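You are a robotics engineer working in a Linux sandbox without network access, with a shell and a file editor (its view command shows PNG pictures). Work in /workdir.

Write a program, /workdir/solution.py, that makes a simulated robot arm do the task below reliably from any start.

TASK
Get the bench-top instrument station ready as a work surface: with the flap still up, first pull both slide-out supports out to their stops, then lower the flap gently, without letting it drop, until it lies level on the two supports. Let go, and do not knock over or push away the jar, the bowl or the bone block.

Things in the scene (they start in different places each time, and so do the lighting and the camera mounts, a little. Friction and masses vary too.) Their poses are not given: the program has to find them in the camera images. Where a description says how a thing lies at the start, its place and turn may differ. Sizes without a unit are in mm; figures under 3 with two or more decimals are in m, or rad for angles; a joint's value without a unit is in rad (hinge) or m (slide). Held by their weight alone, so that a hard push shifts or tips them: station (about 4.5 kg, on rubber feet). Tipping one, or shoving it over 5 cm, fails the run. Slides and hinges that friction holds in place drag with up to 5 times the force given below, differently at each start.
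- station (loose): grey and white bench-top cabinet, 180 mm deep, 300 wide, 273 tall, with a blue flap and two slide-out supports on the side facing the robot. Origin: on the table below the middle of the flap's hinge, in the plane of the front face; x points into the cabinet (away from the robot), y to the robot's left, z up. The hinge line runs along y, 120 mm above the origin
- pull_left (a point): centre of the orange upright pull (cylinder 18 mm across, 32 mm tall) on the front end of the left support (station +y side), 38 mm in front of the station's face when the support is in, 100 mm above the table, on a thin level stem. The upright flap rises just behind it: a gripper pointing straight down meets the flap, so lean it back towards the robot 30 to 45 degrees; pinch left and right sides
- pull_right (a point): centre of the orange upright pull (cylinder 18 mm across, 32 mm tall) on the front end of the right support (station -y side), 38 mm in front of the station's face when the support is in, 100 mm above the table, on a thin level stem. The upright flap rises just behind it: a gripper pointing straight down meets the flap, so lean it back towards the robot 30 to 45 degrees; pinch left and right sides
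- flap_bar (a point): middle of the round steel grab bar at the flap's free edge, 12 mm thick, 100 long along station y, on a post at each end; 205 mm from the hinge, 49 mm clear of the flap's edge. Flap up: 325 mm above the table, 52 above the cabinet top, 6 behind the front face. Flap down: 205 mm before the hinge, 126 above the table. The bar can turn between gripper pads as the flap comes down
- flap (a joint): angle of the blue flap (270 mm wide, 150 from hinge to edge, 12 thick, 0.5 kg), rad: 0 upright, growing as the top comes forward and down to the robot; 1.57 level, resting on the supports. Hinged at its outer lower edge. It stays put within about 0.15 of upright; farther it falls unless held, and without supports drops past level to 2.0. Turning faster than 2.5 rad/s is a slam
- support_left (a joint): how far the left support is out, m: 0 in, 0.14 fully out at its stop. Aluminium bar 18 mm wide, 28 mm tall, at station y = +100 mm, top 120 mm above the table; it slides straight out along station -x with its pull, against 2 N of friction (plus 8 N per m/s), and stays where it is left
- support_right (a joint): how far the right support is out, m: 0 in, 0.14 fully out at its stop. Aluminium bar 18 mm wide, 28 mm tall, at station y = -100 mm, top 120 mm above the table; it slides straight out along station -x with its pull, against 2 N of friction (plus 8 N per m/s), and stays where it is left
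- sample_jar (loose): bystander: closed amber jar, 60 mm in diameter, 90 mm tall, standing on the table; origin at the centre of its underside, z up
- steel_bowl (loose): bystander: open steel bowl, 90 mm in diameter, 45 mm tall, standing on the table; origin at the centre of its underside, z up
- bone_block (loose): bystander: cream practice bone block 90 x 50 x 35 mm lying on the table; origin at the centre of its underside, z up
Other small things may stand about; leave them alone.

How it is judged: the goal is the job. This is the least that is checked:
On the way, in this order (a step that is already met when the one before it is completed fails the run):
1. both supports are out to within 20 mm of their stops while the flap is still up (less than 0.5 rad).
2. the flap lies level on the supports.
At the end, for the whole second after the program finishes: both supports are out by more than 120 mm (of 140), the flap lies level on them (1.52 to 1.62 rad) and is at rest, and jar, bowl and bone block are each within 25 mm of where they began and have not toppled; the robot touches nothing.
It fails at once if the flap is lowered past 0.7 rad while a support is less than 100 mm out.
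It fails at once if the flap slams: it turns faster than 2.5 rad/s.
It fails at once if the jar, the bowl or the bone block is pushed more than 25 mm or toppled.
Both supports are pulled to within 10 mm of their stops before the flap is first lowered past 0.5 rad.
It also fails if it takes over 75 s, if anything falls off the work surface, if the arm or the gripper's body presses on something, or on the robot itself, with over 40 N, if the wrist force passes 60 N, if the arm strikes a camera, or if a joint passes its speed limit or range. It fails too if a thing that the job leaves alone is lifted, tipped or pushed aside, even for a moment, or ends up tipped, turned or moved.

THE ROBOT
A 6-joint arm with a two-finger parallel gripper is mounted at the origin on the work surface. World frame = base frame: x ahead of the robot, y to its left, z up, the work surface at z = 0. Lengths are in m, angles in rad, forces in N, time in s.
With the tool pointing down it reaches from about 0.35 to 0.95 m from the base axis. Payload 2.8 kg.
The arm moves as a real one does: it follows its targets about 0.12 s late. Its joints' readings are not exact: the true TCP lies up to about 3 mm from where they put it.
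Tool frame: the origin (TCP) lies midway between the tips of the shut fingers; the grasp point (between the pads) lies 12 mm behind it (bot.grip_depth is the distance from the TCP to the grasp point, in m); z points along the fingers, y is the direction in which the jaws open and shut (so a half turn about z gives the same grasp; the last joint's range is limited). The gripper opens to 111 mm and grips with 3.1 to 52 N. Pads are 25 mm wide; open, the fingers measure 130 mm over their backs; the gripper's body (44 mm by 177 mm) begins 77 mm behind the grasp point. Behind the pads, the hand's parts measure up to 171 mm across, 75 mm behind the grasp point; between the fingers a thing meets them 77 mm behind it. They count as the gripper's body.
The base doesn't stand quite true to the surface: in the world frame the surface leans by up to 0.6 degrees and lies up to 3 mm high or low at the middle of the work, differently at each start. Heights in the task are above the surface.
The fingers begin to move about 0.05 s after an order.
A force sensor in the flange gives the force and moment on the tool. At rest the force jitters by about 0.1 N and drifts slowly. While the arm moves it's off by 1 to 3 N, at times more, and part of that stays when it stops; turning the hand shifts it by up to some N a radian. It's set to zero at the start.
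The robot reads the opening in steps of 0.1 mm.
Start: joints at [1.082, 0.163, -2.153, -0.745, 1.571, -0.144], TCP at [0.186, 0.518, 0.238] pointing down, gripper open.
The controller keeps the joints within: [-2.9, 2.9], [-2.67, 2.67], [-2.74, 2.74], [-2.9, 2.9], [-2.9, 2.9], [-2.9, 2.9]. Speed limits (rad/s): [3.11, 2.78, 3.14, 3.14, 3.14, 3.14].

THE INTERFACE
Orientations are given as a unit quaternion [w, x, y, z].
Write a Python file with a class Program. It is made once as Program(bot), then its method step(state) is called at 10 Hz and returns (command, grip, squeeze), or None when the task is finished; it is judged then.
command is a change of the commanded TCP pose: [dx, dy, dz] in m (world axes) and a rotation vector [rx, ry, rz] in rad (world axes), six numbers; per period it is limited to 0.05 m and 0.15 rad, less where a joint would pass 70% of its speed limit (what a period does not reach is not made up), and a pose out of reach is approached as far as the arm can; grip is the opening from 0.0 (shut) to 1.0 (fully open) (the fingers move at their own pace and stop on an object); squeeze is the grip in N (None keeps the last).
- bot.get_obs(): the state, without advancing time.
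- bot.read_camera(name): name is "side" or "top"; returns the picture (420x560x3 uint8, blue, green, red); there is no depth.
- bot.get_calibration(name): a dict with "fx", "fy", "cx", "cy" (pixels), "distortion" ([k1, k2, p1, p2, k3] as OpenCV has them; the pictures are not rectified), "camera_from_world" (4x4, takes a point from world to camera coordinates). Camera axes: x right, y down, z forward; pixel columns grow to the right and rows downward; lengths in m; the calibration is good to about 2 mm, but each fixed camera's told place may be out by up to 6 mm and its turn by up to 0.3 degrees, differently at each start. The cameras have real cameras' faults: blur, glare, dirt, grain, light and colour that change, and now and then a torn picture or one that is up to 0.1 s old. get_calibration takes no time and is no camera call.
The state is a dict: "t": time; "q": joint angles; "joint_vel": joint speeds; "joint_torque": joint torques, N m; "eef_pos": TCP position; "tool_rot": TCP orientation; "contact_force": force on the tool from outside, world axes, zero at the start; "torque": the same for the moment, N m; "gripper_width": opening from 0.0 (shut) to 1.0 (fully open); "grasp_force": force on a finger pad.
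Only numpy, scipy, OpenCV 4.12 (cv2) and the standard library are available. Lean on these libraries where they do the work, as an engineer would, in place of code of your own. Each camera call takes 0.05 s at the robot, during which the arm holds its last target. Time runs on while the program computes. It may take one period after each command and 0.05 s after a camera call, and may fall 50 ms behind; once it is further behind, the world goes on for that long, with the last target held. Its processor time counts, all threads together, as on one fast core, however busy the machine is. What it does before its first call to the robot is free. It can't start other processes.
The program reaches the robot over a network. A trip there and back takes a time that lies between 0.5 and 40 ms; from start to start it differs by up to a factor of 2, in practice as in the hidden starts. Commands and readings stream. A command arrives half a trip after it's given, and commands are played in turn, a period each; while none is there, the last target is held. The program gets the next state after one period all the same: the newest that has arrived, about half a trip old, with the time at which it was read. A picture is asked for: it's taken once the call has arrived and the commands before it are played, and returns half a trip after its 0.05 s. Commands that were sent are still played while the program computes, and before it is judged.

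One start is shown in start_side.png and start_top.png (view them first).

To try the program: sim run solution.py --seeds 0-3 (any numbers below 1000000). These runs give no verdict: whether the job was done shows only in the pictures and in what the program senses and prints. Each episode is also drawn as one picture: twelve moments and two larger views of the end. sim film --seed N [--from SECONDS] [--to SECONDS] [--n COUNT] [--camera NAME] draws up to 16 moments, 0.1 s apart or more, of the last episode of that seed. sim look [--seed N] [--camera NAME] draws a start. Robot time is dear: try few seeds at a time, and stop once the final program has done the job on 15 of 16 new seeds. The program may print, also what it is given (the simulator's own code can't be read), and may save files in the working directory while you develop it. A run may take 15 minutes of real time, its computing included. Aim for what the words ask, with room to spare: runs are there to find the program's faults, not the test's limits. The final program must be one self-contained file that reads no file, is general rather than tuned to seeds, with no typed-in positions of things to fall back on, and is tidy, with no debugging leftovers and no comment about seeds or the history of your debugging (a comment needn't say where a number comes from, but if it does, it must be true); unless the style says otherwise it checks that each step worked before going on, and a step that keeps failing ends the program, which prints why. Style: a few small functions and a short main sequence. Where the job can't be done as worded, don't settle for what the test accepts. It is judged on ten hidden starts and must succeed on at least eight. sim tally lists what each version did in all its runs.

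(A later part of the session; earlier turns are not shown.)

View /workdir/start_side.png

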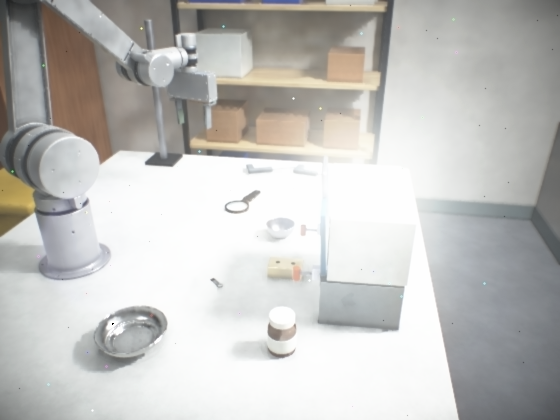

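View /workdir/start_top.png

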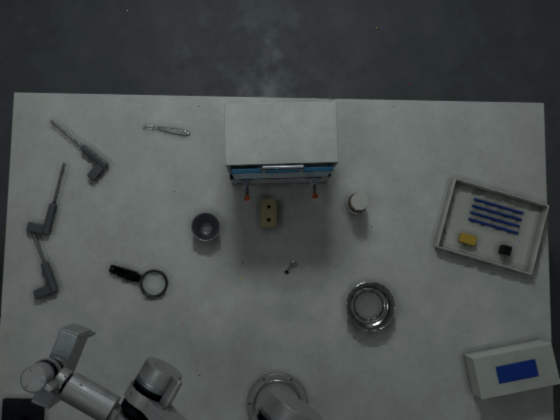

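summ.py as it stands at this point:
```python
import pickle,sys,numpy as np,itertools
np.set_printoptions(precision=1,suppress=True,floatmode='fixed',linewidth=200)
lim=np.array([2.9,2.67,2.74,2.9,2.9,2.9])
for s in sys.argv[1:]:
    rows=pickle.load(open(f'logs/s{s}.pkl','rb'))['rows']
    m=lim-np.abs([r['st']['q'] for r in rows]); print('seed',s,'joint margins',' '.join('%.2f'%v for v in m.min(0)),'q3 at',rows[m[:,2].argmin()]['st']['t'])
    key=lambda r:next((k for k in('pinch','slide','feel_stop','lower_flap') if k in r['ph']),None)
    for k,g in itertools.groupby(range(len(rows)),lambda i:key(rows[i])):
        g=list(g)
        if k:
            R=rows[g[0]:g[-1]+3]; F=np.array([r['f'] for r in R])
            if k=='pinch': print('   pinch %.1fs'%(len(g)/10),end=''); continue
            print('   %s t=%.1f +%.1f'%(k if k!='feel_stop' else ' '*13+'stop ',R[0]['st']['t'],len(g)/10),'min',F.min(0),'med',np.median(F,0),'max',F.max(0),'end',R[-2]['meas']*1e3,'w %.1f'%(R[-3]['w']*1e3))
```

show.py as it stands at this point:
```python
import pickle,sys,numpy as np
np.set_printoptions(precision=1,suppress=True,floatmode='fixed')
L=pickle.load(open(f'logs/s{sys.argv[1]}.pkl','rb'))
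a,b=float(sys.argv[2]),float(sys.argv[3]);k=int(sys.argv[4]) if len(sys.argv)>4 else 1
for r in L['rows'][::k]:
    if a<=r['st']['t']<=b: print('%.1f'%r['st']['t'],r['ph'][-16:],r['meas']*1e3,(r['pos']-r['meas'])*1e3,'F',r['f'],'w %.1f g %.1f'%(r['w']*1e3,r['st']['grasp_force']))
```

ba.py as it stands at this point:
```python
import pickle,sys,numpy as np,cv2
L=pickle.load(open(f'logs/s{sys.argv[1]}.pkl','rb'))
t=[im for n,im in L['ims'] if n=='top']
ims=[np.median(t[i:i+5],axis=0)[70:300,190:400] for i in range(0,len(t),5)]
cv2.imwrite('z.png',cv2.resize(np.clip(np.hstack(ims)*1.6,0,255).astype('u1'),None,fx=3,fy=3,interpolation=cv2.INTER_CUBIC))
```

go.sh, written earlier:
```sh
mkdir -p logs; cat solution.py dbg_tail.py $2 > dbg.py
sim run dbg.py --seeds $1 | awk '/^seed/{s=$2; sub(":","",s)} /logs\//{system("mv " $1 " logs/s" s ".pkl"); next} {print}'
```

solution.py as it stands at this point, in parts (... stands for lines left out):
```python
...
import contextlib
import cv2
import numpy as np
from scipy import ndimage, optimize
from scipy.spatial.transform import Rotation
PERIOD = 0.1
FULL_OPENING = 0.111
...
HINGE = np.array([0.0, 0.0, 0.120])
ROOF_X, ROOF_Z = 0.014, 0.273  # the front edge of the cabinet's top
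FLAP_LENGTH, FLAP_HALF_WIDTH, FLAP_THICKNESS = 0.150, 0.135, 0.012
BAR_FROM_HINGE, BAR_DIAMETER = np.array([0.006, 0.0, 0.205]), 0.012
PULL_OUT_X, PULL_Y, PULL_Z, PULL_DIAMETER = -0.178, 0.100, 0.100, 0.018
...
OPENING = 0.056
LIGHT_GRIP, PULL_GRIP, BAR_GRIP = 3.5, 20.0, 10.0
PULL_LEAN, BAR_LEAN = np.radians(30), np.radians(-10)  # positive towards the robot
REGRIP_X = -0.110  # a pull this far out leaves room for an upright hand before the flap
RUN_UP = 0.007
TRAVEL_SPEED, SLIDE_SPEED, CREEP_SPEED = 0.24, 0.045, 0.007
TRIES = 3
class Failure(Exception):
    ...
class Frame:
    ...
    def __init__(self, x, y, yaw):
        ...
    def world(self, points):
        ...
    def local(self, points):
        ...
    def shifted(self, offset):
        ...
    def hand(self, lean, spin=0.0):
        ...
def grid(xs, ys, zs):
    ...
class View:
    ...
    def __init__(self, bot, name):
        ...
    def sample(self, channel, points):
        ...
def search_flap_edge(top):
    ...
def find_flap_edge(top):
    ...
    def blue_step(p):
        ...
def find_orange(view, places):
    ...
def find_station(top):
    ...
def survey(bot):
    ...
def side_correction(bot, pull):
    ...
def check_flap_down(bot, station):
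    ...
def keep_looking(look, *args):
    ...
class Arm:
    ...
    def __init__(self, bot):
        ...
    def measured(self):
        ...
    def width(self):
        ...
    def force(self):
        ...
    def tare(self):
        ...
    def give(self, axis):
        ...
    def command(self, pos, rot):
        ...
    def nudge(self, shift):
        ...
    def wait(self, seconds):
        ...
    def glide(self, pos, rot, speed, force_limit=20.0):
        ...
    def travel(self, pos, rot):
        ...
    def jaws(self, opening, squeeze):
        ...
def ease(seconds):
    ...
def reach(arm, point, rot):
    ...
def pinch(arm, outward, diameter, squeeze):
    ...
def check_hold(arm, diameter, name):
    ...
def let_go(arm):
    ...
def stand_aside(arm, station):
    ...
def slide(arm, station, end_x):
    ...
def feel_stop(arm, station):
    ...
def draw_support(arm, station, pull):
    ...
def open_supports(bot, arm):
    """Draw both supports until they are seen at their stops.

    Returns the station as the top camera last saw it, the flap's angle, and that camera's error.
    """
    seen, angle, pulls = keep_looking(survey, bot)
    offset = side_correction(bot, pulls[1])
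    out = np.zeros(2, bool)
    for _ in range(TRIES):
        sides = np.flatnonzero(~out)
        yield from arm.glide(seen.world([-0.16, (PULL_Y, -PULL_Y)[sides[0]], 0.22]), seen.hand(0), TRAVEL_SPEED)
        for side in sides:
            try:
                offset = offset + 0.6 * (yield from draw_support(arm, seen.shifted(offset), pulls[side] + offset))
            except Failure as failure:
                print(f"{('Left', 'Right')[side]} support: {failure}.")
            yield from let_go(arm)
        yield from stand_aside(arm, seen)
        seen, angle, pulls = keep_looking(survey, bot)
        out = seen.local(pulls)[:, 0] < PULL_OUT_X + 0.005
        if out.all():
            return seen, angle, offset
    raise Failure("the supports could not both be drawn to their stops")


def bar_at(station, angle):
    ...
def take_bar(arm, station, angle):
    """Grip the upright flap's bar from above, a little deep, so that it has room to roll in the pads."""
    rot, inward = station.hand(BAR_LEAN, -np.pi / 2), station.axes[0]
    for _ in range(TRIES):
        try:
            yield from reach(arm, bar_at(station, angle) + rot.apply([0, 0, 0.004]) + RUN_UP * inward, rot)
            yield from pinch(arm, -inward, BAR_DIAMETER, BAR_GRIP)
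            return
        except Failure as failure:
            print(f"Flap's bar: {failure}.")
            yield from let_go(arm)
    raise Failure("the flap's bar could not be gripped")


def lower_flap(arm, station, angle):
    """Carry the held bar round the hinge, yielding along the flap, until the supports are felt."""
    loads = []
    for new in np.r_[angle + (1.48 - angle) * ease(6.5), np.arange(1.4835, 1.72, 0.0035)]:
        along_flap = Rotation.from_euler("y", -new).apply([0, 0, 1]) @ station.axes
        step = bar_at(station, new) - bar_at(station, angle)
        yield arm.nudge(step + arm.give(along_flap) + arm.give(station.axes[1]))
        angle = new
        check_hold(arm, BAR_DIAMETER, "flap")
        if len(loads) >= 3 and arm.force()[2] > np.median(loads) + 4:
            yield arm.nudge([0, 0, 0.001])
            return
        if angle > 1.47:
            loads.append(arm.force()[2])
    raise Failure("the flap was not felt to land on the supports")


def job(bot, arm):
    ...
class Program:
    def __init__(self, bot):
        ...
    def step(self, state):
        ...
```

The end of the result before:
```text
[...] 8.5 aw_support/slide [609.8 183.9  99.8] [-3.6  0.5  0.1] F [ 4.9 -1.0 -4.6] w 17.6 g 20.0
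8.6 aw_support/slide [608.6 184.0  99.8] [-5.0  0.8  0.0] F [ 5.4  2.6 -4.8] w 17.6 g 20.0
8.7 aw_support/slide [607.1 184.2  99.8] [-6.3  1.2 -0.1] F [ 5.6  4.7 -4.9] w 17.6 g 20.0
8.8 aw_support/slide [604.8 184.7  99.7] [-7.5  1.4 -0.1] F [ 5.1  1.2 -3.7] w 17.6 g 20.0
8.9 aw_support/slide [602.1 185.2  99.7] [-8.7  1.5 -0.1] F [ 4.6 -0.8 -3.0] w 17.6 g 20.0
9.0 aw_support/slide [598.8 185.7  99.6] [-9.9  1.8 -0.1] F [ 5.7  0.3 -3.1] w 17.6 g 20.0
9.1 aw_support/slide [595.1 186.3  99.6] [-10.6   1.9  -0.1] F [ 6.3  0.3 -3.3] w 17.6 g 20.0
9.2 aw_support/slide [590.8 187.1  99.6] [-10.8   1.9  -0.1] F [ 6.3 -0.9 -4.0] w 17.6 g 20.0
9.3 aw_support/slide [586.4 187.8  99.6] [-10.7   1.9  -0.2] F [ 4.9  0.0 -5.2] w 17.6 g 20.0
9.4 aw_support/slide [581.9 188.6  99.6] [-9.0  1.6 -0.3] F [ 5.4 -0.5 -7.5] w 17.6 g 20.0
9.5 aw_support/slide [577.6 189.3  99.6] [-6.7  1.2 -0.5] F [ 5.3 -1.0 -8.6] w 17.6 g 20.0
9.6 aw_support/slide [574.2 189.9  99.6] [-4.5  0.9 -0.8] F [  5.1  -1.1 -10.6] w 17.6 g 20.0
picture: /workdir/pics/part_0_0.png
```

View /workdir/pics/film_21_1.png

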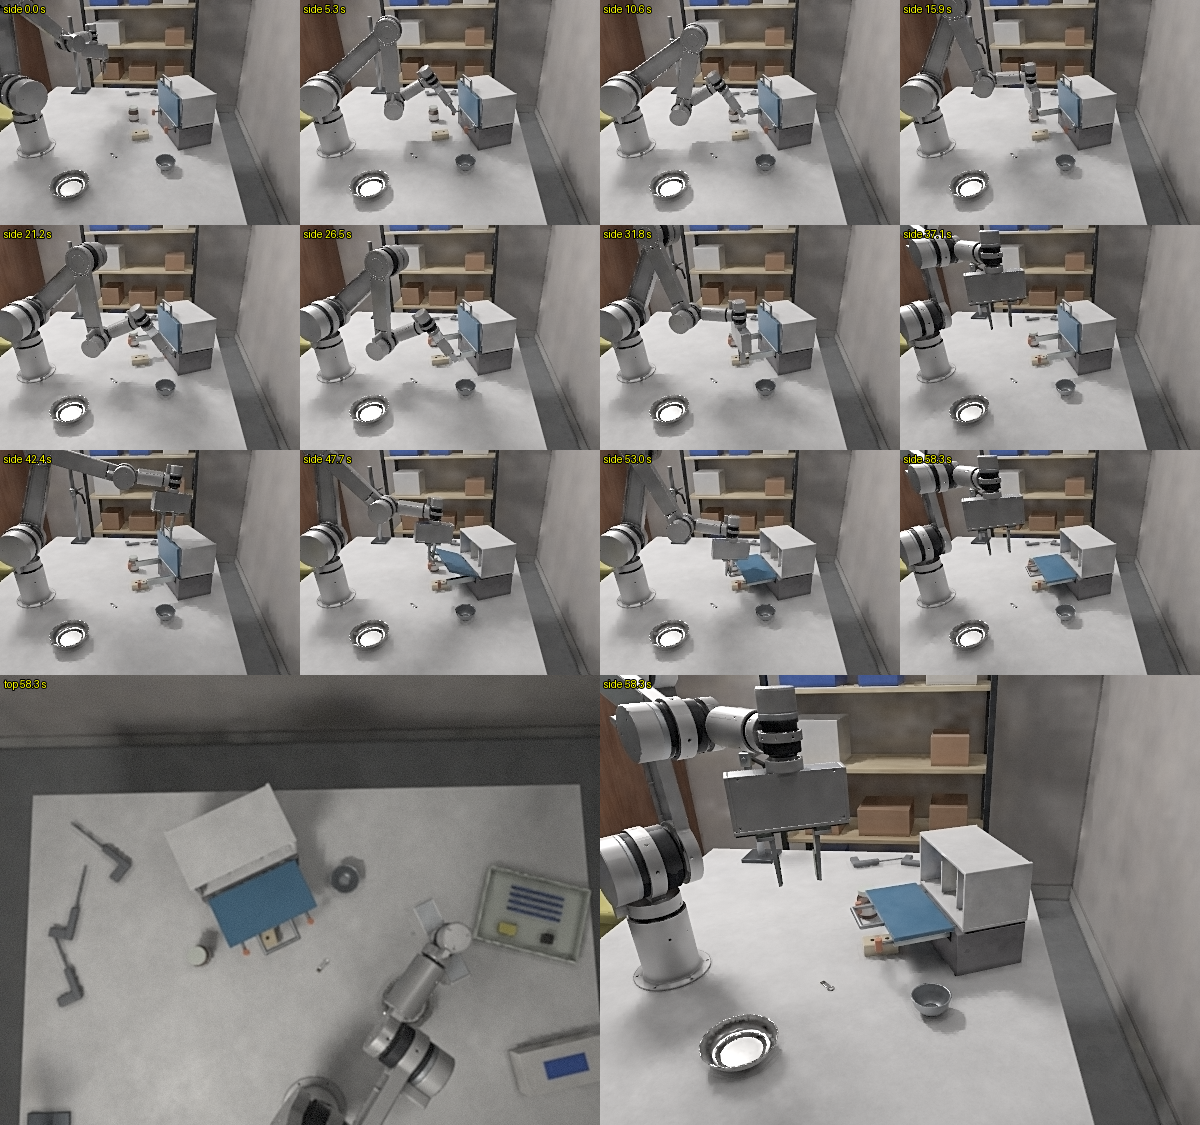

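```bash
cd /workdir; python3 - <<'E'
s=open('solution.py').read()
def rep(a,b):
    global s
    assert a in s,a; s=s.replace(a,b)
rep("rot.apply([0, 0, 0.004])","rot.apply([0, 0, 0.002])")
rep('''        out = seen.local(pulls)[:, 0] < PULL_OUT_X + 0.005
''','''        short = seen.local(pulls)[:, 0] - PULL_OUT_X
        print("Supports seen {:.1f} and {:.1f} mm from their stops.".format(*abs(1000 * short)))
        out = short < 0.006
''')
rep("np.median(loads) + 4:","np.median(loads) + 3.5:")
open('solution.py','w').write(s)
E
cat > inject.py <<'E'
_sl=slide; _n=[0]
def slide(arm,st,x):
    _n[0]+=1
    if _n[0]==4:
        yield from _sl(arm,st,x+0.02); raise Failure('injected')
    yield from _sl(arm,st,x)
E
bash go.sh 14 inject.py; python3 summ.py 14; cat solution.py
```

```text
seed 14: ran (66.93 s, 0.8 s of it while the program computed)
  peaks (forces smoothed over 0.04 s; joint_speed as a share of its limit): {'wrist_N': 18.15, 'joint_speed': 0.54}
  printed:
    survey [622.8 -70.7] 11.92 flap 0.080 [ -66.6  100.9  -45.7 -100.9]
    Right support: injected.
    survey [622.6 -71.2] 11.92 flap 0.080 [-177.6  100.7 -153.7 -100.7]
    Supports seen 0.4 and 24.3 mm from their stops.
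    survey [622.4 -71.2] 11.93 flap 0.080 [-177.6  100.9 -177.7 -100.9]
    Supports seen 0.4 and 0.3 mm from their stops.
    Done: the flap lies on both supports.
seed 14 drawn, picture: /workdir/pics/film_24_14.png
1 run
seed 14 joint margins 1.82 1.57 0.10 0.29 0.94 1.75 q3 at 18.7
   pinch 2.4s   slide t=8.8 +1.8 min [ 7.7 -3.7 -9.8] med [ 8.4 -0.3 -4.8] max [ 9.9  0.7 -0.0] end [497.1   2.4 100.0] w 17.6
   pinch 1.7s   slide t=14.5 +2.0 min [ 2.1 -0.4 -5.8] med [ 7.8  2.1 -1.3] max [9.1 3.4 3.4] end [435.6 -10.6 100.4] w 17.4
                stop  t=16.5 +1.2 min [-2.3 -0.1 -7.7] med [ 8.0  2.2 -1.4] max [14.0  3.8 -0.2] end [427.4 -12.6 100.5] w 17.4
   pinch 1.7s   slide t=23.7 +2.0 min [ 0.9 -3.6 -7.6] med [ 2.7 -1.8 -2.1] max [3.4 0.8 0.1] end [ 537.2 -194.1  100.4] w 17.6
   pinch 1.7s   slide t=29.6 +1.8 min [-0.3 -4.2 -5.3] med [ 2.8 -1.5 -0.7] max [ 4.3  4.2 12.0] end [ 494.7 -202.9  100.9] w 17.4
   pinch 1.7s   slide t=41.4 +1.0 min [-0.3 -1.3 -2.9] med [ 2.4 -0.4 -2.3] max [3.4 1.0 0.2] end [ 475.6 -207.0  100.6] w 17.4
                stop  t=42.4 +1.0 min [-1.3 -1.6 -7.5] med [ 2.8 -1.1 -2.1] max [12.4  0.8 -0.3] end [ 469.1 -208.3  100.7] w 17.4
   pinch 1.7s   lower_flap t=52.9 +8.9 min [-7.2 -4.2 -7.7] med [2.8 0.3 2.1] max [15.4  2.5 16.8] end [ 423.5 -115.4  126.0] w 11.7
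"""Pull out the station's two supports, then lower its flap onto them.

The cameras place the station to within a few millimetres and the force sensor does the rest.
Every motion is a generator that yields one command per control period.
"""
import contextlib

import cv2
import numpy as np
from scipy import ndimage, optimize
from scipy.spatial.transform import Rotation

PERIOD = 0.1
FULL_OPENING = 0.111

# The station, in its own frame.
HINGE = np.array([0.0, 0.0, 0.120])
ROOF_X, ROOF_Z = 0.014, 0.273  # the front edge of the cabinet's top
FLAP_LENGTH, FLAP_HALF_WIDTH, FLAP_THICKNESS = 0.150, 0.135, 0.012
BAR_FROM_HINGE, BAR_DIAMETER = np.array([0.006, 0.0, 0.205]), 0.012
PULL_OUT_X, PULL_Y, PULL_Z, PULL_DIAMETER = -0.178, 0.100, 0.100, 0.018

# How the hand works.
OPENING = 0.056
LIGHT_GRIP, PULL_GRIP, BAR_GRIP = 3.5, 20.0, 10.0
PULL_LEAN, BAR_LEAN = np.radians(30), np.radians(-10)  # positive towards the robot
REGRIP_X = -0.110  # a pull this far out leaves room for an upright hand before the flap
RUN_UP = 0.007
TRAVEL_SPEED, SLIDE_SPEED, CREEP_SPEED = 0.24, 0.045, 0.007
TRIES = 3


class Failure(Exception):
    """A step did not work."""


class Frame:
    """An upright frame on the table."""

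    def __init__(self, x, y, yaw):
        self.origin, self.yaw = np.array([x, y, 0.0]), yaw
        self.axes = Rotation.from_euler("z", yaw).as_matrix().T

    def world(self, points):
        return points @ self.axes + self.origin

    def local(self, points):
        return (points - self.origin) @ self.axes.T

    def shifted(self, offset):
        return Frame(*(self.origin + offset)[:2], self.yaw)

    def hand(self, lean, spin=0.0):
        """The tool pointing down, leaning back by lean; without spin its jaws shut along y."""
        return Rotation.from_euler("ZY", [self.yaw, -lean]) * Rotation.from_euler("ZX", [spin, np.pi])


# ---------------------------------------------------------------- seeing

def grid(xs, ys, zs):
    return np.stack(np.meshgrid(xs, ys, zs, indexing="ij"), -1).squeeze()


class View:
    """A camera's red level, and how blue and how orange each spot is against its surroundings."""

    def __init__(self, bot, name):
        self.cal = bot.get_calibration(name)
        picture = np.median([bot.read_camera(name) for _ in range(5)], axis=0).astype(np.uint8)
        light = cv2.medianBlur(picture, 151)
        b, g, r = cv2.split((picture + np.float32(4)) / (light + np.float32(4)))
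        self.red = picture[..., 2].astype(np.float32)
        self.blue = b - r
        self.orange = (r - g - 0.5 * np.maximum(g - b, 0)) / cv2.GaussianBlur(r + 0.2, (0, 0), 2)

    def sample(self, channel, points):
        """The channel's values where the world points appear."""
        cal, pose = self.cal, self.cal["camera_from_world"]
        matrix = np.array([[cal["fx"], 0, cal["cx"]], [0, cal["fy"], cal["cy"]], [0, 0, 1]])
        pixels, _ = cv2.projectPoints(points.reshape(-1, 3), cv2.Rodrigues(pose[:3, :3])[0], pose[:3, 3],
                                      matrix, cal["distortion"])
        return ndimage.map_coordinates(channel, pixels[:, 0, ::-1].T, order=1).reshape(points.shape[:-1])


def search_flap_edge(top):
    """Rough x, y and yaw of the upright flap's top: a blue strip on either side of the bar."""
    cell = 0.004
    places = grid(np.arange(0.3, 1.1, cell), np.arange(-0.6, 0.6, cell), HINGE[2] + FLAP_LENGTH)
    blue = np.clip(top.sample(top.blue, places), 0, 0.4)
    span = cell * np.arange(-42, 43)
    matches = []
    for yaw in np.radians(np.arange(-51, 52, 3)):
        x, y, _ = np.moveaxis(Frame(0, 0, yaw).local(grid(span, span, 0)), -1, 0)
        halves = []
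        for out in (y, -y):
            strip = (x > -FLAP_THICKNESS) & (x <= 0) & (out > 0.06) & (out < FLAP_HALF_WIDTH)
            rim = (abs(x) < FLAP_THICKNESS) & (out > 0.06) & (out < FLAP_HALF_WIDTH + 0.025) & ~strip
            halves.append(cv2.filter2D(blue, -1, strip / strip.sum() - rim / rim.sum()))
        score = np.minimum(*halves)
        matches.append((score.max(), *places[ndimage.maximum_position(score)][:2], yaw))
    score, x, y, yaw = max(matches)
    if score < 0.05:
        raise Failure("the upright flap is not in view")
    return x, y, yaw


def find_flap_edge(top):
    """A frame with the station's axes, below the rear edge of the upright flap's top."""
    x, y, yaw = search_flap_edge(top)
    along = np.linspace(0.065, 0.125, 30)
    probes = grid([-0.004, -0.002, 0.002, 0.004], np.r_[-along, along], HINGE[2] + FLAP_LENGTH)

    def blue_step(p):
        return top.sample(top.blue, Frame(p[0], y, p[1]).world(probes)).mean(axis=1) @ [-1, -1, 1, 1]

    simplex = [[x, yaw], [x + 0.003, yaw], [x, yaw + 0.02]]
    x, yaw = optimize.minimize(blue_step, [x, yaw], method="Nelder-Mead", options={"initial_simplex": simplex}).x
    return Frame(x, y, yaw)


def find_orange(view, places):
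    """The middle of the most orange blob on a millimetre grid, or None if it is unlike a pull."""
    orange = ndimage.gaussian_filter(view.sample(view.orange, places), 3)
    peak = ndimage.maximum_position(orange)
    blobs, _ = ndimage.label(orange > 0.5 * orange[peak])
    blob = blobs == blobs[peak]
    if orange[peak] < 0.04 or not 100 < blob.sum() < 900:
        return None
    return np.average(places[blob], axis=0, weights=orange[blob])


def find_station(top):
    """The station's frame and the flap's angle, from the gap between the flap and the cabinet's top."""
    edge = find_flap_edge(top)
    gaps, along = np.arange(-0.006, 0.04, 0.0005), np.linspace(0.07, 0.125, 30)
    red = top.sample(top.red, edge.world(grid(gaps, np.r_[-along, along], ROOF_Z))).mean(axis=1)
    hinge_x = gaps[np.argmax(ndimage.gaussian_filter1d(red, 2, order=1))] - ROOF_X
    return edge.shifted(edge.axes[0] * hinge_x), (hinge_x + FLAP_THICKNESS) / FLAP_LENGTH


def survey(bot):
    """The station, its flap's angle and its left and right pulls, where the top camera has them."""
    top = View(bot, "top")
    station, angle = find_station(top)
    along, across = np.arange(-0.2, -0.02, 0.001), np.arange(-0.025, 0.025, 0.001)
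    pulls = [find_orange(top, station.world(grid(along, y + across, PULL_Z))) for y in (PULL_Y, -PULL_Y)]
    if any(pull is None for pull in pulls):
        raise Failure("a pull is not in view")
    left, right = station.local(np.array(pulls))[:, 1]
    if abs(left - right - 2 * PULL_Y) > 0.008:
        raise Failure("the orange spots are not spaced like the pulls")
    return station.shifted(station.axes[1] * (left + right) / 2), angle, np.array(pulls)


def side_correction(bot, pull):
    """The shift that takes a top-camera position halfway to where the side camera has it, along x."""
    span = np.arange(-0.04, 0.04, 0.001)
    seen = find_orange(View(bot, "side"), pull + grid(span, 0, span))
    if seen is None or np.linalg.norm(seen - pull) > 0.025:
        return np.zeros(3)
    return (seen - pull) * [0.5, 0, 0]


def check_flap_down(bot, station):
    """The flap must be seen lying before the cabinet, with both pulls still out."""
    top = View(bot, "top")
    span = np.arange(-0.02, 0.02, 0.001)
    for y in (PULL_Y, -PULL_Y):
        pull = find_orange(top, station.world(grid(PULL_OUT_X + span, y + span, PULL_Z)))
        if pull is None or station.local(pull)[0] > PULL_OUT_X + 0.01:
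            raise Failure("a support is no longer seen at its stop")
    face = station.world(grid(np.linspace(-0.14, -0.02, 10), np.linspace(-0.12, 0.12, 10), HINGE[2]))
    if np.median(top.sample(top.blue, face)) < 0.05:
        raise Failure("the flap is not seen lying on the supports")


def keep_looking(look, *args):
    """Repeat a look that fails, since pictures can be bad for a moment."""
    for _ in range(TRIES - 1):
        with contextlib.suppress(Failure):
            return look(*args)
    return look(*args)


# ---------------------------------------------------------------- moving

class Arm:
    """Commands the pose of the grasp point and keeps the newest state."""

    def __init__(self, bot):
        self.depth = np.array([0, 0, bot.grip_depth])
        self.state = bot.get_obs()
        self.pos, self.rot = self.measured()
        self.opening, self.squeeze = OPENING, PULL_GRIP
        self.zero = np.zeros(3)

    def measured(self):
        rot = Rotation.from_quat(np.roll(self.state["tool_rot"], -1))
        return self.state["eef_pos"] - rot.apply(self.depth), rot

    def width(self):
        return self.state["gripper_width"] * FULL_OPENING

    def force(self):
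        return self.state["contact_force"] - self.zero

    def tare(self):
        self.zero = np.array(self.state["contact_force"])

    def give(self, axis):
        """One period's step of yielding to the force along an axis, ignoring the sensor's error."""
        force = self.force() @ axis
        return axis * np.clip(3e-5 * (force - np.clip(force, -2, 2)), -0.0015, 0.0015)

    def command(self, pos, rot):
        shift = pos + rot.apply(self.depth) - self.pos - self.rot.apply(self.depth)
        turn = (rot * self.rot.inv()).as_rotvec()
        self.pos, self.rot = pos, rot
        return np.r_[shift, turn], self.opening / FULL_OPENING, self.squeeze

    def nudge(self, shift):
        return self.command(self.pos + shift, self.rot)

    def wait(self, seconds):
        for _ in range(round(seconds / PERIOD)):
            yield self.nudge(0)

    def glide(self, pos, rot, speed, force_limit=20.0):
        """Send a straight, smooth path; speed is its mean."""
        start, start_rot = self.pos, self.rot
        turn = (rot * start_rot.inv()).as_rotvec()
        tilt = np.linalg.norm(turn[:2])  # tilting the hand turns joint 4 several times as far
        for share in ease(max(np.linalg.norm(pos - start) / speed, tilt / 0.4, abs(turn[2]) / 0.8, 0.3)):
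            yield self.command(start + share * (pos - start), Rotation.from_rotvec(share * turn) * start_rot)
            if np.linalg.norm(self.force()) > force_limit:
                yield self.command(*self.measured())
                raise Failure("the hand met something on its way")

    def travel(self, pos, rot):
        """Move through free space, make sure of arriving, and zero the force there."""
        for _ in range(TRIES):
            yield from self.glide(pos, rot, TRAVEL_SPEED)
            yield from self.wait(0.3)
            for _ in range(10):
                yield self.nudge(0)
                at, at_rot = self.measured()
                if np.linalg.norm(at - pos) < 0.003 and (at_rot * rot.inv()).magnitude() < 0.015:
                    self.tare()
                    return
            self.pos, self.rot = at, at_rot
        raise Failure(f"the arm cannot reach {np.round(pos, 3)}")

    def jaws(self, opening, squeeze):
        """Work the gripper and wait until the fingers stand still."""
        self.opening, self.squeeze = opening, squeeze
        yield from self.wait(0.3)
        for _ in range(30):
            before = self.width()
            yield self.nudge(0)
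            if abs(self.width() - before) < 0.0002:
                return


def ease(seconds):
    """Shares from 0 to 1, one per period, that start and end gently."""
    share = np.linspace(0, 1, int(np.ceil(seconds / PERIOD)) + 1)[1:]
    return share * share * (3 - 2 * share)


def reach(arm, point, rot):
    """Bring the open jaws round a point, coming in along the fingers."""
    yield from arm.travel(point - rot.apply([0, 0, 0.055]), rot)
    yield from arm.glide(point, rot, 0.06, force_limit=8.0)
    yield from arm.wait(0.1)


def pinch(arm, outward, diameter, squeeze):
    """Run up to a round thing, centre the jaws on it with a light pinch, then grip it.

    A joint sticks for a moment when it reverses, which would pry at the station.
    The run-up gets that over with while the jaws are still open.
    """
    yield from arm.glide(arm.pos + RUN_UP * outward, arm.rot, 0.03)
    yield from arm.wait(0.6)
    arm.tare()
    across = arm.rot.apply([0, 1, 0])
    for _ in range(TRIES):
        yield from arm.jaws(0.0, LIGHT_GRIP)
        off_centre = (arm.width() - diameter) / 2
        if off_centre < 0.0012:
            break
        yield from arm.glide(arm.pos + across * off_centre * np.sign(arm.force() @ across), arm.rot, 0.02)
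    arm.squeeze = squeeze
    yield from arm.wait(0.2)
    if abs(arm.width() - diameter) > 0.003:
        raise Failure(f"the jaws hold {1000 * arm.width():.0f} mm instead of {1000 * diameter:.0f} mm")


def check_hold(arm, diameter, name):
    if arm.width() < diameter - 0.004:
        raise Failure(f"the {name} slipped from the jaws")
    if np.linalg.norm(arm.force()) > 35:
        raise Failure(f"the {name} is stuck")


def let_go(arm):
    yield from arm.jaws(OPENING, arm.squeeze)
    arm.tare()
    yield from arm.glide(arm.pos - arm.rot.apply([0, 0, 0.07]), arm.rot, 0.1)


def stand_aside(arm, station):
    """Take the arm out of the top camera's view of the station, higher than the flap's bar."""
    aside = Frame(0, 0, np.arctan2(station.origin[1], station.origin[0]) - 0.75)
    yield from arm.travel(aside.world([0.52, 0, 0.39]), station.hand(0, -np.pi / 2))


def slide(arm, station, end_x):
    """Draw the held pull out to end_x, yielding sideways and slowing down while the hand pries."""
    inward, left, up = station.axes
    speed = 0.0
    while (to_go := station.local(arm.pos)[0] - end_x) > 0:
        allowed = np.interp(abs(arm.force() @ up), [5, 10], [SLIDE_SPEED, 0.012])
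        speed = min(speed + 0.005, allowed, CREEP_SPEED + 4 * to_go)
        yield arm.nudge(-inward * speed * PERIOD + arm.give(left) + arm.give(up))
        check_hold(arm, PULL_DIAMETER, "support")


def feel_stop(arm, station):
    """Creep outwards until the force rises above the slide's drag, or to just past where the stop is."""
    inward, left, up = station.axes
    drags = []
    while station.local(arm.pos)[0] > PULL_OUT_X - 0.008:
        drags.append(arm.force() @ inward)
        yield arm.nudge(-inward * CREEP_SPEED * PERIOD + arm.give(left) + arm.give(up))
        check_hold(arm, PULL_DIAMETER, "support")
        if arm.force() @ inward > np.median(drags) + 3.5:
            break
    yield arm.nudge(inward * 0.001)


def draw_support(arm, station, pull):
    """Draw one support to its stop and return how far to the side its pull was from where expected.

    The hand must lean to get at the pull below the flap, but with a leaning hand the arm cannot
    fold enough to finish the stroke, so it takes a new, upright grip part way.
    """
    inward, left, _ = station.axes
    if station.local(pull)[0] > REGRIP_X + 0.01:
        yield from reach(arm, pull + RUN_UP * inward, station.hand(PULL_LEAN))
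        yield from pinch(arm, -inward, PULL_DIAMETER, PULL_GRIP)
        yield from slide(arm, station, REGRIP_X)
        yield from arm.wait(0.2)
        held = np.r_[arm.measured()[0][:2], PULL_Z]
        arm.opening = OPENING
        yield from arm.wait(0.2)
        yield from arm.travel(held + RUN_UP * inward, station.hand(0))
    else:
        yield from reach(arm, pull + RUN_UP * inward, station.hand(0))
    yield from pinch(arm, -inward, PULL_DIAMETER, PULL_GRIP)
    yield from slide(arm, station, PULL_OUT_X + 0.006)
    yield from feel_stop(arm, station)
    return left * ((arm.measured()[0] - pull) @ left)


def open_supports(bot, arm):
    """Draw both supports until they are seen at their stops.

    Returns the station as the top camera last saw it, the flap's angle, and that camera's error.
    """
    seen, angle, pulls = keep_looking(survey, bot)
    offset = side_correction(bot, pulls[1])
    out = np.zeros(2, bool)
    for _ in range(TRIES):
        sides = np.flatnonzero(~out)
        yield from arm.glide(seen.world([-0.16, (PULL_Y, -PULL_Y)[sides[0]], 0.22]), seen.hand(0), TRAVEL_SPEED)
        for side in sides:
            try:
                offset = offset + 0.6 * (yield from draw_support(arm, seen.shifted(offset), pulls[side] + offset))
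            except Failure as failure:
                print(f"{('Left', 'Right')[side]} support: {failure}.")
            yield from let_go(arm)
        yield from stand_aside(arm, seen)
        seen, angle, pulls = keep_looking(survey, bot)
        short = seen.local(pulls)[:, 0] - PULL_OUT_X
        print("Supports seen {:.1f} and {:.1f} mm from their stops.".format(*abs(1000 * short)))
        out = short < 0.006
        if out.all():
            return seen, angle, offset
    raise Failure("the supports could not both be drawn to their stops")


def bar_at(station, angle):
    return station.world(HINGE + Rotation.from_euler("y", -angle).apply(BAR_FROM_HINGE))


def take_bar(arm, station, angle):
    """Grip the upright flap's bar from above, a little deep, so that it has room to roll in the pads."""
    rot, inward = station.hand(BAR_LEAN, -np.pi / 2), station.axes[0]
    for _ in range(TRIES):
        try:
            yield from reach(arm, bar_at(station, angle) + rot.apply([0, 0, 0.002]) + RUN_UP * inward, rot)
            yield from pinch(arm, -inward, BAR_DIAMETER, BAR_GRIP)
            return
        except Failure as failure:
            print(f"Flap's bar: {failure}.")
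            yield from let_go(arm)
    raise Failure("the flap's bar could not be gripped")


def lower_flap(arm, station, angle):
    """Carry the held bar round the hinge, yielding along the flap, until the supports are felt."""
    loads = []
    for new in np.r_[angle + (1.48 - angle) * ease(6.5), np.arange(1.4835, 1.72, 0.0035)]:
        along_flap = Rotation.from_euler("y", -new).apply([0, 0, 1]) @ station.axes
        step = bar_at(station, new) - bar_at(station, angle)
        yield arm.nudge(step + arm.give(along_flap) + arm.give(station.axes[1]))
        angle = new
        check_hold(arm, BAR_DIAMETER, "flap")
        if len(loads) >= 3 and arm.force()[2] > np.median(loads) + 3.5:
            yield arm.nudge([0, 0, 0.001])
            return
        if angle > 1.47:
            loads.append(arm.force()[2])
    raise Failure("the flap was not felt to land on the supports")


def job(bot, arm):
    seen, angle, offset = yield from open_supports(bot, arm)
    station = seen.shifted(offset)
    yield from take_bar(arm, station, angle)
    yield from lower_flap(arm, station, angle)
    yield from let_go(arm)
    yield from stand_aside(arm, station)
    keep_looking(check_flap_down, bot, seen)
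    print("Done: the flap lies on both supports.")


class Program:
    def __init__(self, bot):
        self.arm = Arm(bot)
        self.job = job(bot, self.arm)

    def step(self, state):
        self.arm.state = state
        try:
            return next(self.job, None)
        except Failure as failure:
            print(f"Stopped: {failure}.")
            return None
```

```bash
cd /workdir; python3 - <<'E'
s=open('solution.py').read()
a='''np.median(loads) + 3.5:
'''
assert s.count(a)==1
s=s.replace(a,'''np.median(loads) + 4.5:
            print(f"Flap felt to land with the hand {1000 * arm.measured()[0][2]:.0f} mm high.")
''')
open('solution.py','w').write(s)
E
sim run solution.py --seeds 100-103; sim run solution.py --seeds 104-107
```

```text
seed 100: ran (57.88 s, 0.47 s of it while the program computed)
  peaks (forces smoothed over 0.04 s; joint_speed as a share of its limit): {'wrist_N': 20.41, 'joint_speed': 0.42}
  printed:
    Supports seen 1.0 and 0.4 mm from their stops.
    Flap felt to land with the hand 125 mm high.
    Done: the flap lies on both supports.
seed 101: ran (54.68 s, 0.42 s of it while the program computed)
  peaks (forces smoothed over 0.04 s; joint_speed as a share of its limit): {'wrist_N': 15.61, 'joint_speed': 0.51}
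  printed:
    Supports seen 3.1 and 3.8 mm from their stops.
    Flap felt to land with the hand 128 mm high.
    Done: the flap lies on both supports.
seed 102: ran (58.33 s, 0.38 s of it while the program computed)
  peaks (forces smoothed over 0.04 s; joint_speed as a share of its limit): {'wrist_N': 23.43, 'joint_speed': 0.43}
  printed:
    Supports seen 0.3 and 1.0 mm from their stops.
    Flap felt to land with the hand 120 mm high.
    Done: the flap lies on both supports.
seed 103: ran (56.09 s, 0.39 s of it while the program computed)
  peaks (forces smoothed over 0.04 s; joint_speed as a share of its limit): {'wrist_N': 18.57, 'joint_speed': 0.5}
  printed:
    Supports seen 4.1 and 3.3 mm from their stops.
    Flap felt to land with the hand 130 mm high.
    Done: the flap lies on both supports.
seed 100 drawn, picture: /workdir/pics/film_28_100.png
seed 101 drawn, picture: /workdir/pics/film_28_101.png
seed 102 drawn, picture: /workdir/pics/film_28_102.png
seed 103 drawn, picture: /workdir/pics/film_28_103.png
4 run
seed 104: ran (54.84 s, 0.35 s of it while the program computed)
  peaks (forces smoothed over 0.04 s; joint_speed as a share of its limit): {'wrist_N': 15.23, 'joint_speed': 0.42}
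  printed:
    Supports seen 0.0 and 0.1 mm from their stops.
    Flap felt to land with the hand 130 mm high.
    Done: the flap lies on both supports.
seed 105: ran (59.83 s, 0.35 s of it while the program computed)
  peaks (forces smoothed over 0.04 s; joint_speed as a share of its limit): {'wrist_N': 26.05, 'joint_speed': 0.43}
  printed:
    Supports seen 0.3 and 0.2 mm from their stops.
    Flap felt to land with the hand 116 mm high.
    Done: the flap lies on both supports.
seed 106: ran (58.99 s, 0.38 s of it while the program computed)
  peaks (forces smoothed over 0.04 s; joint_speed as a share of its limit): {'wrist_N': 19.22, 'joint_speed': 0.42}
  printed:
    Supports seen 2.1 and 2.1 mm from their stops.
    Flap felt to land with the hand 122 mm high.
    Done: the flap lies on both supports.
seed 107: ran (60.23 s, 0.38 s of it while the program computed)
  peaks (forces smoothed over 0.04 s; joint_speed as a share of its limit): {'wrist_N': 18.99, 'joint_speed': 0.44}
  printed:
    Supports seen 2.1 and 1.5 mm from their stops.
    Flap felt to land with the hand 129 mm high.
    Done: the flap lies on both supports.
seed 104 drawn, picture: /workdir/pics/film_32_104.png
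seed 105 drawn, picture: /workdir/pics/film_32_105.png
seed 106 drawn, picture: /workdir/pics/film_32_106.png
seed 107 drawn, picture: /workdir/pics/film_32_107.png
4 run
```

```bash
cd /workdir; bash go.sh 103; python3 summ.py 103; python3 show.py 103 0 60 | grep -A2 feel_stop; python3 ba.py 103
```

View /workdir/z.png

```text
seed 103: ran (56.09 s, 0.49 s of it while the program computed)
  peaks (forces smoothed over 0.04 s; joint_speed as a share of its limit): {'wrist_N': 18.73, 'joint_speed': 0.5}
  printed:
    survey [646.4 -93.5] 3.09 flap 0.007 [ -61.9  100.2  -53.3 -100.2]
    survey [645.3 -92.9] 3.13 flap 0.007 [-173.9  100.  -175.  -100. ]
    Supports seen 4.1 and 3.0 mm from their stops.
    Flap felt to land with the hand 130 mm high.
    Done: the flap lies on both supports.
seed 103 drawn, picture: /workdir/pics/film_33_103.png
1 run
seed 103 joint margins 1.82 1.62 0.20 0.39 1.00 1.63 q3 at 18.175
   pinch 2.5s   slide t=8.9 +1.7 min [ 3.4 -5.2 -6.1] med [ 7.0 -2.5 -3.8] max [ 7.8 -0.7 -0.7] end [527.8 -10.1 100.2] w 17.6
   pinch 1.7s   slide t=14.5 +2.0 min [ 1.9 -0.1 -5.0] med [7.2 1.6 0.3] max [8.1 3.3 4.9] end [466.0 -13.6 100.4] w 17.4
                stop  t=16.5 +0.7 min [-0.4 -2.4 -5.2] med [ 7.1 -0.1 -0.5] max [11.6  0.2  0.0] end [461.0 -14.1 100.5] w 17.4
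   pinch 2.4s   slide t=23.9 +2.7 min [  0.1  -5.1 -18.9] med [ 3.1  0.6 -3.1] max [4.2 3.8 6.1] end [ 538.5 -209.9   99.2] w 17.6
   pinch 1.7s   slide t=30.5 +2.3 min [ 0.9 -5.3 -8.2] med [ 2.7 -1.3 -2.2] max [ 4.0  3.0 11.2] end [ 476.2 -213.4  100.7] w 17.4
                stop  t=32.8 +0.6 min [-1.2 -0.3 -9.3] med [ 2.6  2.8 -4.5] max [11.0  4.3  0.0] end [ 472.6 -213.5  100.7] w 17.4
   pinch 1.7s   lower_flap t=42.9 +8.0 min [-3.3 -2.9 -7.5] med [ 3.9  0.6 -1.8] max [11.6  5.1 13.8] end [ 442.6 -112.8  129.4] w 11.7
16.5 upport/feel_stop [466.0 -13.6 100.4] [-3.0  0.1 -0.3] F [ 7.2  0.2 -0.4] w 17.4 g 20.0
16.6 upport/feel_stop [464.9 -13.7 100.4] [-2.6  0.2 -0.3] F [ 7.1 -0.1 -0.5] w 17.4 g 20.0
16.7 upport/feel_stop [464.1 -13.7 100.4] [-2.5  0.2 -0.3] F [7.1 0.0 0.0] w 17.4 g 20.0
16.8 upport/feel_stop [463.4 -13.7 100.4] [-2.5  0.2 -0.3] F [ 7.0 -0.3 -0.3] w 17.4 g 20.0
16.9 upport/feel_stop [462.7 -13.8 100.4] [-2.5  0.2 -0.3] F [ 6.6 -0.1 -0.7] w 17.4 g 20.0
17.0 upport/feel_stop [462.0 -13.8 100.4] [-2.5  0.2 -0.3] F [ 7.0  0.0 -0.9] w 17.4 g 20.0
17.1 upport/feel_stop [461.6 -13.9 100.5] [-1.1  0.3 -0.4] F [11.6 -1.4 -5.2] w 17.4 g 20.0
17.2 let_go/jaws/wait [461.0 -14.1 100.5] [-0.5  0.5 -0.4] F [11.4 -2.4 -5.0] w 17.4 g 20.0
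17.3 let_go/jaws/wait [460.8 -14.1 100.4] [-0.3  0.4 -0.3] F [-0.4  0.0 -0.2] w 18.4 g 0.0
--
32.8 upport/feel_stop [ 476.2 -213.4  100.7] [-2.3 -0.7 -0.9] F [ 2.8  2.0 -5.8] w 17.4 g 20.0
32.9 upport/feel_stop [ 475.1 -213.5  100.6] [-1.9 -0.7 -0.9] F [ 2.2  2.8 -5.2] w 17.4 g 20.0
33.0 upport/feel_stop [ 474.4 -213.5  100.6] [-1.9 -0.6 -0.9] F [ 2.2  3.7 -3.8] w 17.4 g 20.0
33.1 upport/feel_stop [ 473.8 -213.6  100.5] [-2.0 -0.5 -0.8] F [ 2.3  4.3 -2.1] w 17.4 g 20.0
33.2 upport/feel_stop [ 473.2 -213.6  100.5] [-2.1 -0.5 -0.8] F [ 3.2  4.1 -2.2] w 17.4 g 20.0
33.3 upport/feel_stop [ 473.1 -213.5  100.7] [-1.0 -0.5 -1.0] F [11.0  1.8 -9.3] w 17.4 g 20.0
33.4 let_go/jaws/wait [ 472.6 -213.5  100.7] [-0.5 -0.6 -1.0] F [10.3  2.9 -8.0] w 17.4 g 20.0
33.5 let_go/jaws/wait [ 472.4 -213.6  100.7] [-0.3 -0.4 -1.0] F [-1.2 -0.3  0.0] w 18.4 g 0.0
```

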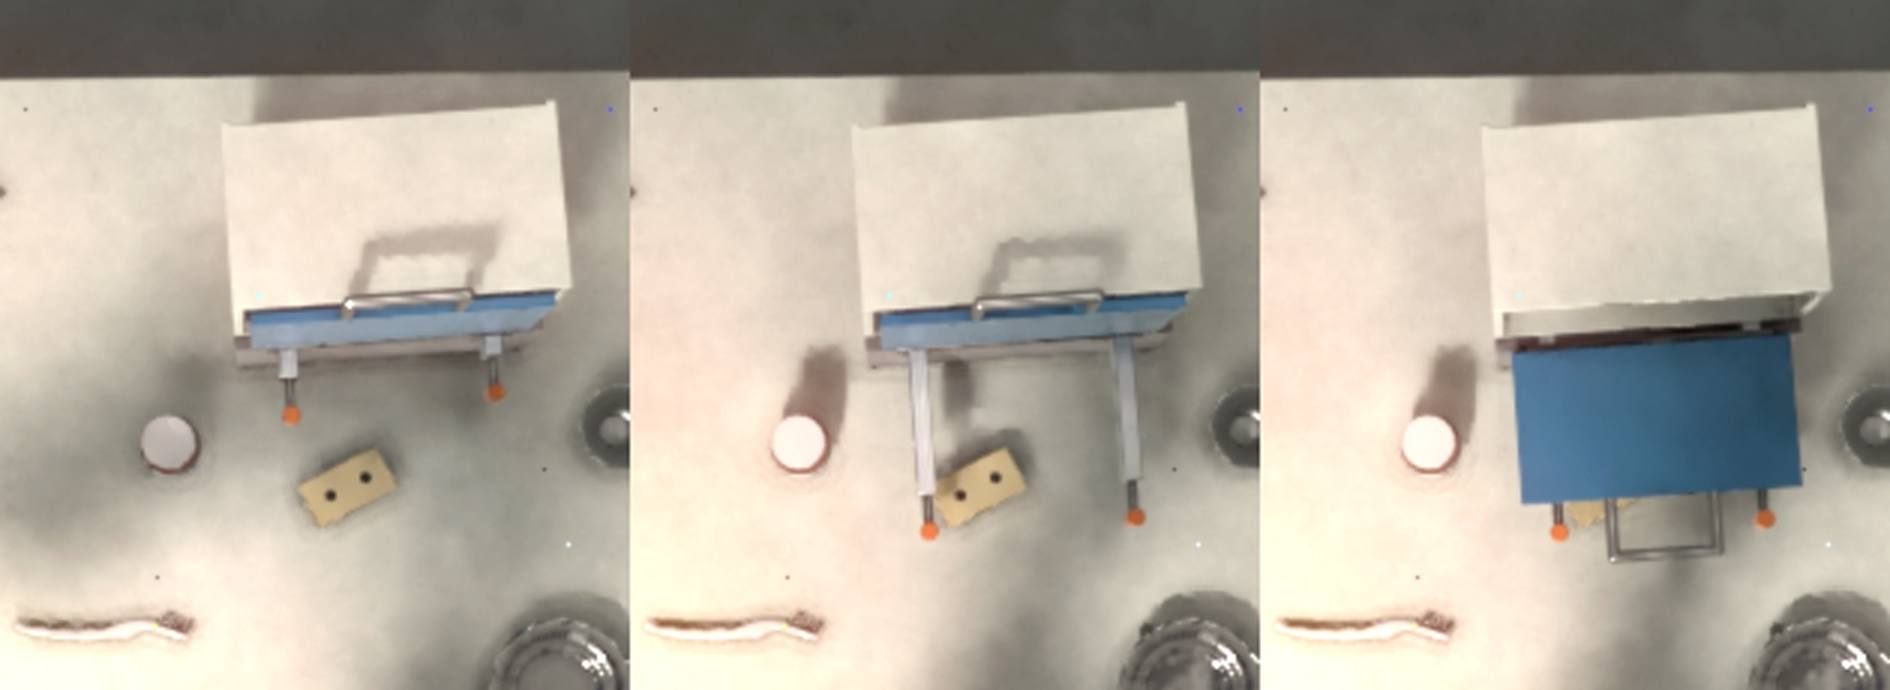

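```bash
cd /workdir; sed -i 's/ROOF_X, ROOF_Z = 0.014,/ROOF_X, ROOF_Z = 0.013,/; s/out = short < 0.006/out = short < 0.007/; s/PULL_OUT_X + 0.006)/PULL_OUT_X + 0.008)/' solution.py; grep -n "ROOF_X, \|short <\|PULL_OUT_X + 0.008" solution.py
sim run solution.py --seeds 200-207 | tee r1.txt | grep -v drawn
```

```text
18:ROOF_X, ROOF_Z = 0.013, 0.273  # the front edge of the cabinet's top
361:    yield from slide(arm, station, PULL_OUT_X + 0.008)
387:        out = short < 0.007
seed 200: ran (58.41 s, 0.38 s of it while the program computed)
  peaks (forces smoothed over 0.04 s; joint_speed as a share of its limit): {'wrist_N': 19.42, 'joint_speed': 0.47}
  printed:
    Supports seen 0.9 and 1.0 mm from their stops.
    Flap felt to land with the hand 121 mm high.
    Done: the flap lies on both supports.
seed 201: ran (56.88 s, 0.39 s of it while the program computed)
  peaks (forces smoothed over 0.04 s; joint_speed as a share of its limit): {'wrist_N': 15.55, 'joint_speed': 0.45}
  printed:
    Supports seen 2.0 and 1.9 mm from their stops.
    Flap felt to land with the hand 121 mm high.
    Done: the flap lies on both supports.
seed 202: ran (59.7 s, 0.4 s of it while the program computed)
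  peaks (forces smoothed over 0.04 s; joint_speed as a share of its limit): {'wrist_N': 24.6, 'joint_speed': 0.44}
  printed:
    Supports seen 0.1 and 0.0 mm from their stops.
    Flap felt to land with the hand 117 mm high.
    Done: the flap lies on both supports.
seed 203: ran (57.88 s, 0.45 s of it while the program computed)
  peaks (forces smoothed over 0.04 s; joint_speed as a share of its limit): {'wrist_N': 19.73, 'joint_speed': 0.44}
  printed:
    Supports seen 0.0 and 0.1 mm from their stops.
    Flap felt to land with the hand 124 mm high.
    Done: the flap lies on both supports.
seed 204: ran (3.12 s, 0.71 s of it while the program computed)
  peaks (forces smoothed over 0.04 s; joint_speed as a share of its limit): {'wrist_N': 0.02, 'joint_speed': 0.0}
  printed:
    Stopped: a pull is not in view.
seed 205: ran (58.02 s, 0.37 s of it while the program computed)
  peaks (forces smoothed over 0.04 s; joint_speed as a share of its limit): {'wrist_N': 18.76, 'joint_speed': 0.42}
  printed:
    Supports seen 0.3 and 0.5 mm from their stops.
    Flap felt to land with the hand 121 mm high.
    Done: the flap lies on both supports.
seed 206: ran (56.6 s, 0.4 s of it while the program computed)
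  peaks (forces smoothed over 0.04 s; joint_speed as a share of its limit): {'wrist_N': 19.2, 'joint_speed': 0.44}
  printed:
    Supports seen 2.7 and 3.4 mm from their stops.
    Flap felt to land with the hand 125 mm high.
    Done: the flap lies on both supports.
seed 207: ran (57.12 s, 0.43 s of it while the program computed)
  peaks (forces smoothed over 0.04 s; joint_speed as a share of its limit): {'wrist_N': 22.3, 'joint_speed': 0.46}
  printed:
    Supports seen 3.0 and 3.0 mm from their stops.
    Flap felt to land with the hand 128 mm high.
    Done: the flap lies on both supports.
8 run
```

```bash
cd /workdir; bash go.sh 204; cat > t2.py <<'E'
from solution import *
import pickle
L=pickle.load(open('logs/s204.pkl','rb')); t=[im for n,im in L['ims'] if n=='top']
class B:
    i=-1
    def read_camera(s,n): s.i+=1; return t[s.i]
    def get_calibration(s,n): return L[n+'_cal']
b=B()
for k in range(3):
    top=View(b,'top'); st,a=find_station(top); print(st.origin,st.yaw,a)
    for y in(.1,-.1):
        o=ndimage.gaussian_filter(top.sample(top.orange,st.world(grid(np.arange(-.2,-.02,.001),y+np.arange(-.025,.025,.001),.1))),3); print(o.max(),ndimage.maximum_position(o),(o>o.max()/2).sum(),np.median(o))
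m=np.median(t[:5],axis=0).astype('u1')
cv2.imwrite('z.png',np.hstack([cv2.resize(m,None,fx=2,fy=2),cv2.resize(m[90:300,180:390],None,fx=4,fy=4,interpolation=cv2.INTER_CUBIC)]))
E
python3 t2.py
```

View /workdir/z.png

```text
seed 204: ran (3.18 s, 0.77 s of it while the program computed)
  peaks (forces smoothed over 0.04 s; joint_speed as a share of its limit): {'wrist_N': 0.02, 'joint_speed': 0.0}
  printed:
    Stopped: a pull is not in view.
1 run
[0.66959748 0.0971128  0.        ] -0.14892284125697353 0.030000000000000075
0.0311715 (np.int64(146), np.int64(25)) 167 -0.005136737
0.26112604 (np.int64(158), np.int64(26)) 222 -0.008898541
[0.66974191 0.09711175 0.        ] -0.14878210513528928 0.030000000000000075
0.029926235 (np.int64(143), np.int64(28)) 123 -0.0037545331
0.24036802 (np.int64(157), np.int64(27)) 221 -0.0071654725
[0.66960211 0.0971128  0.        ] -0.14892305831101277 0.030000000000000075
0.016388644 (np.int64(143), np.int64(27)) 321 -0.005871034
0.24526148 (np.int64(159), np.int64(27)) 219 -0.010793587
```

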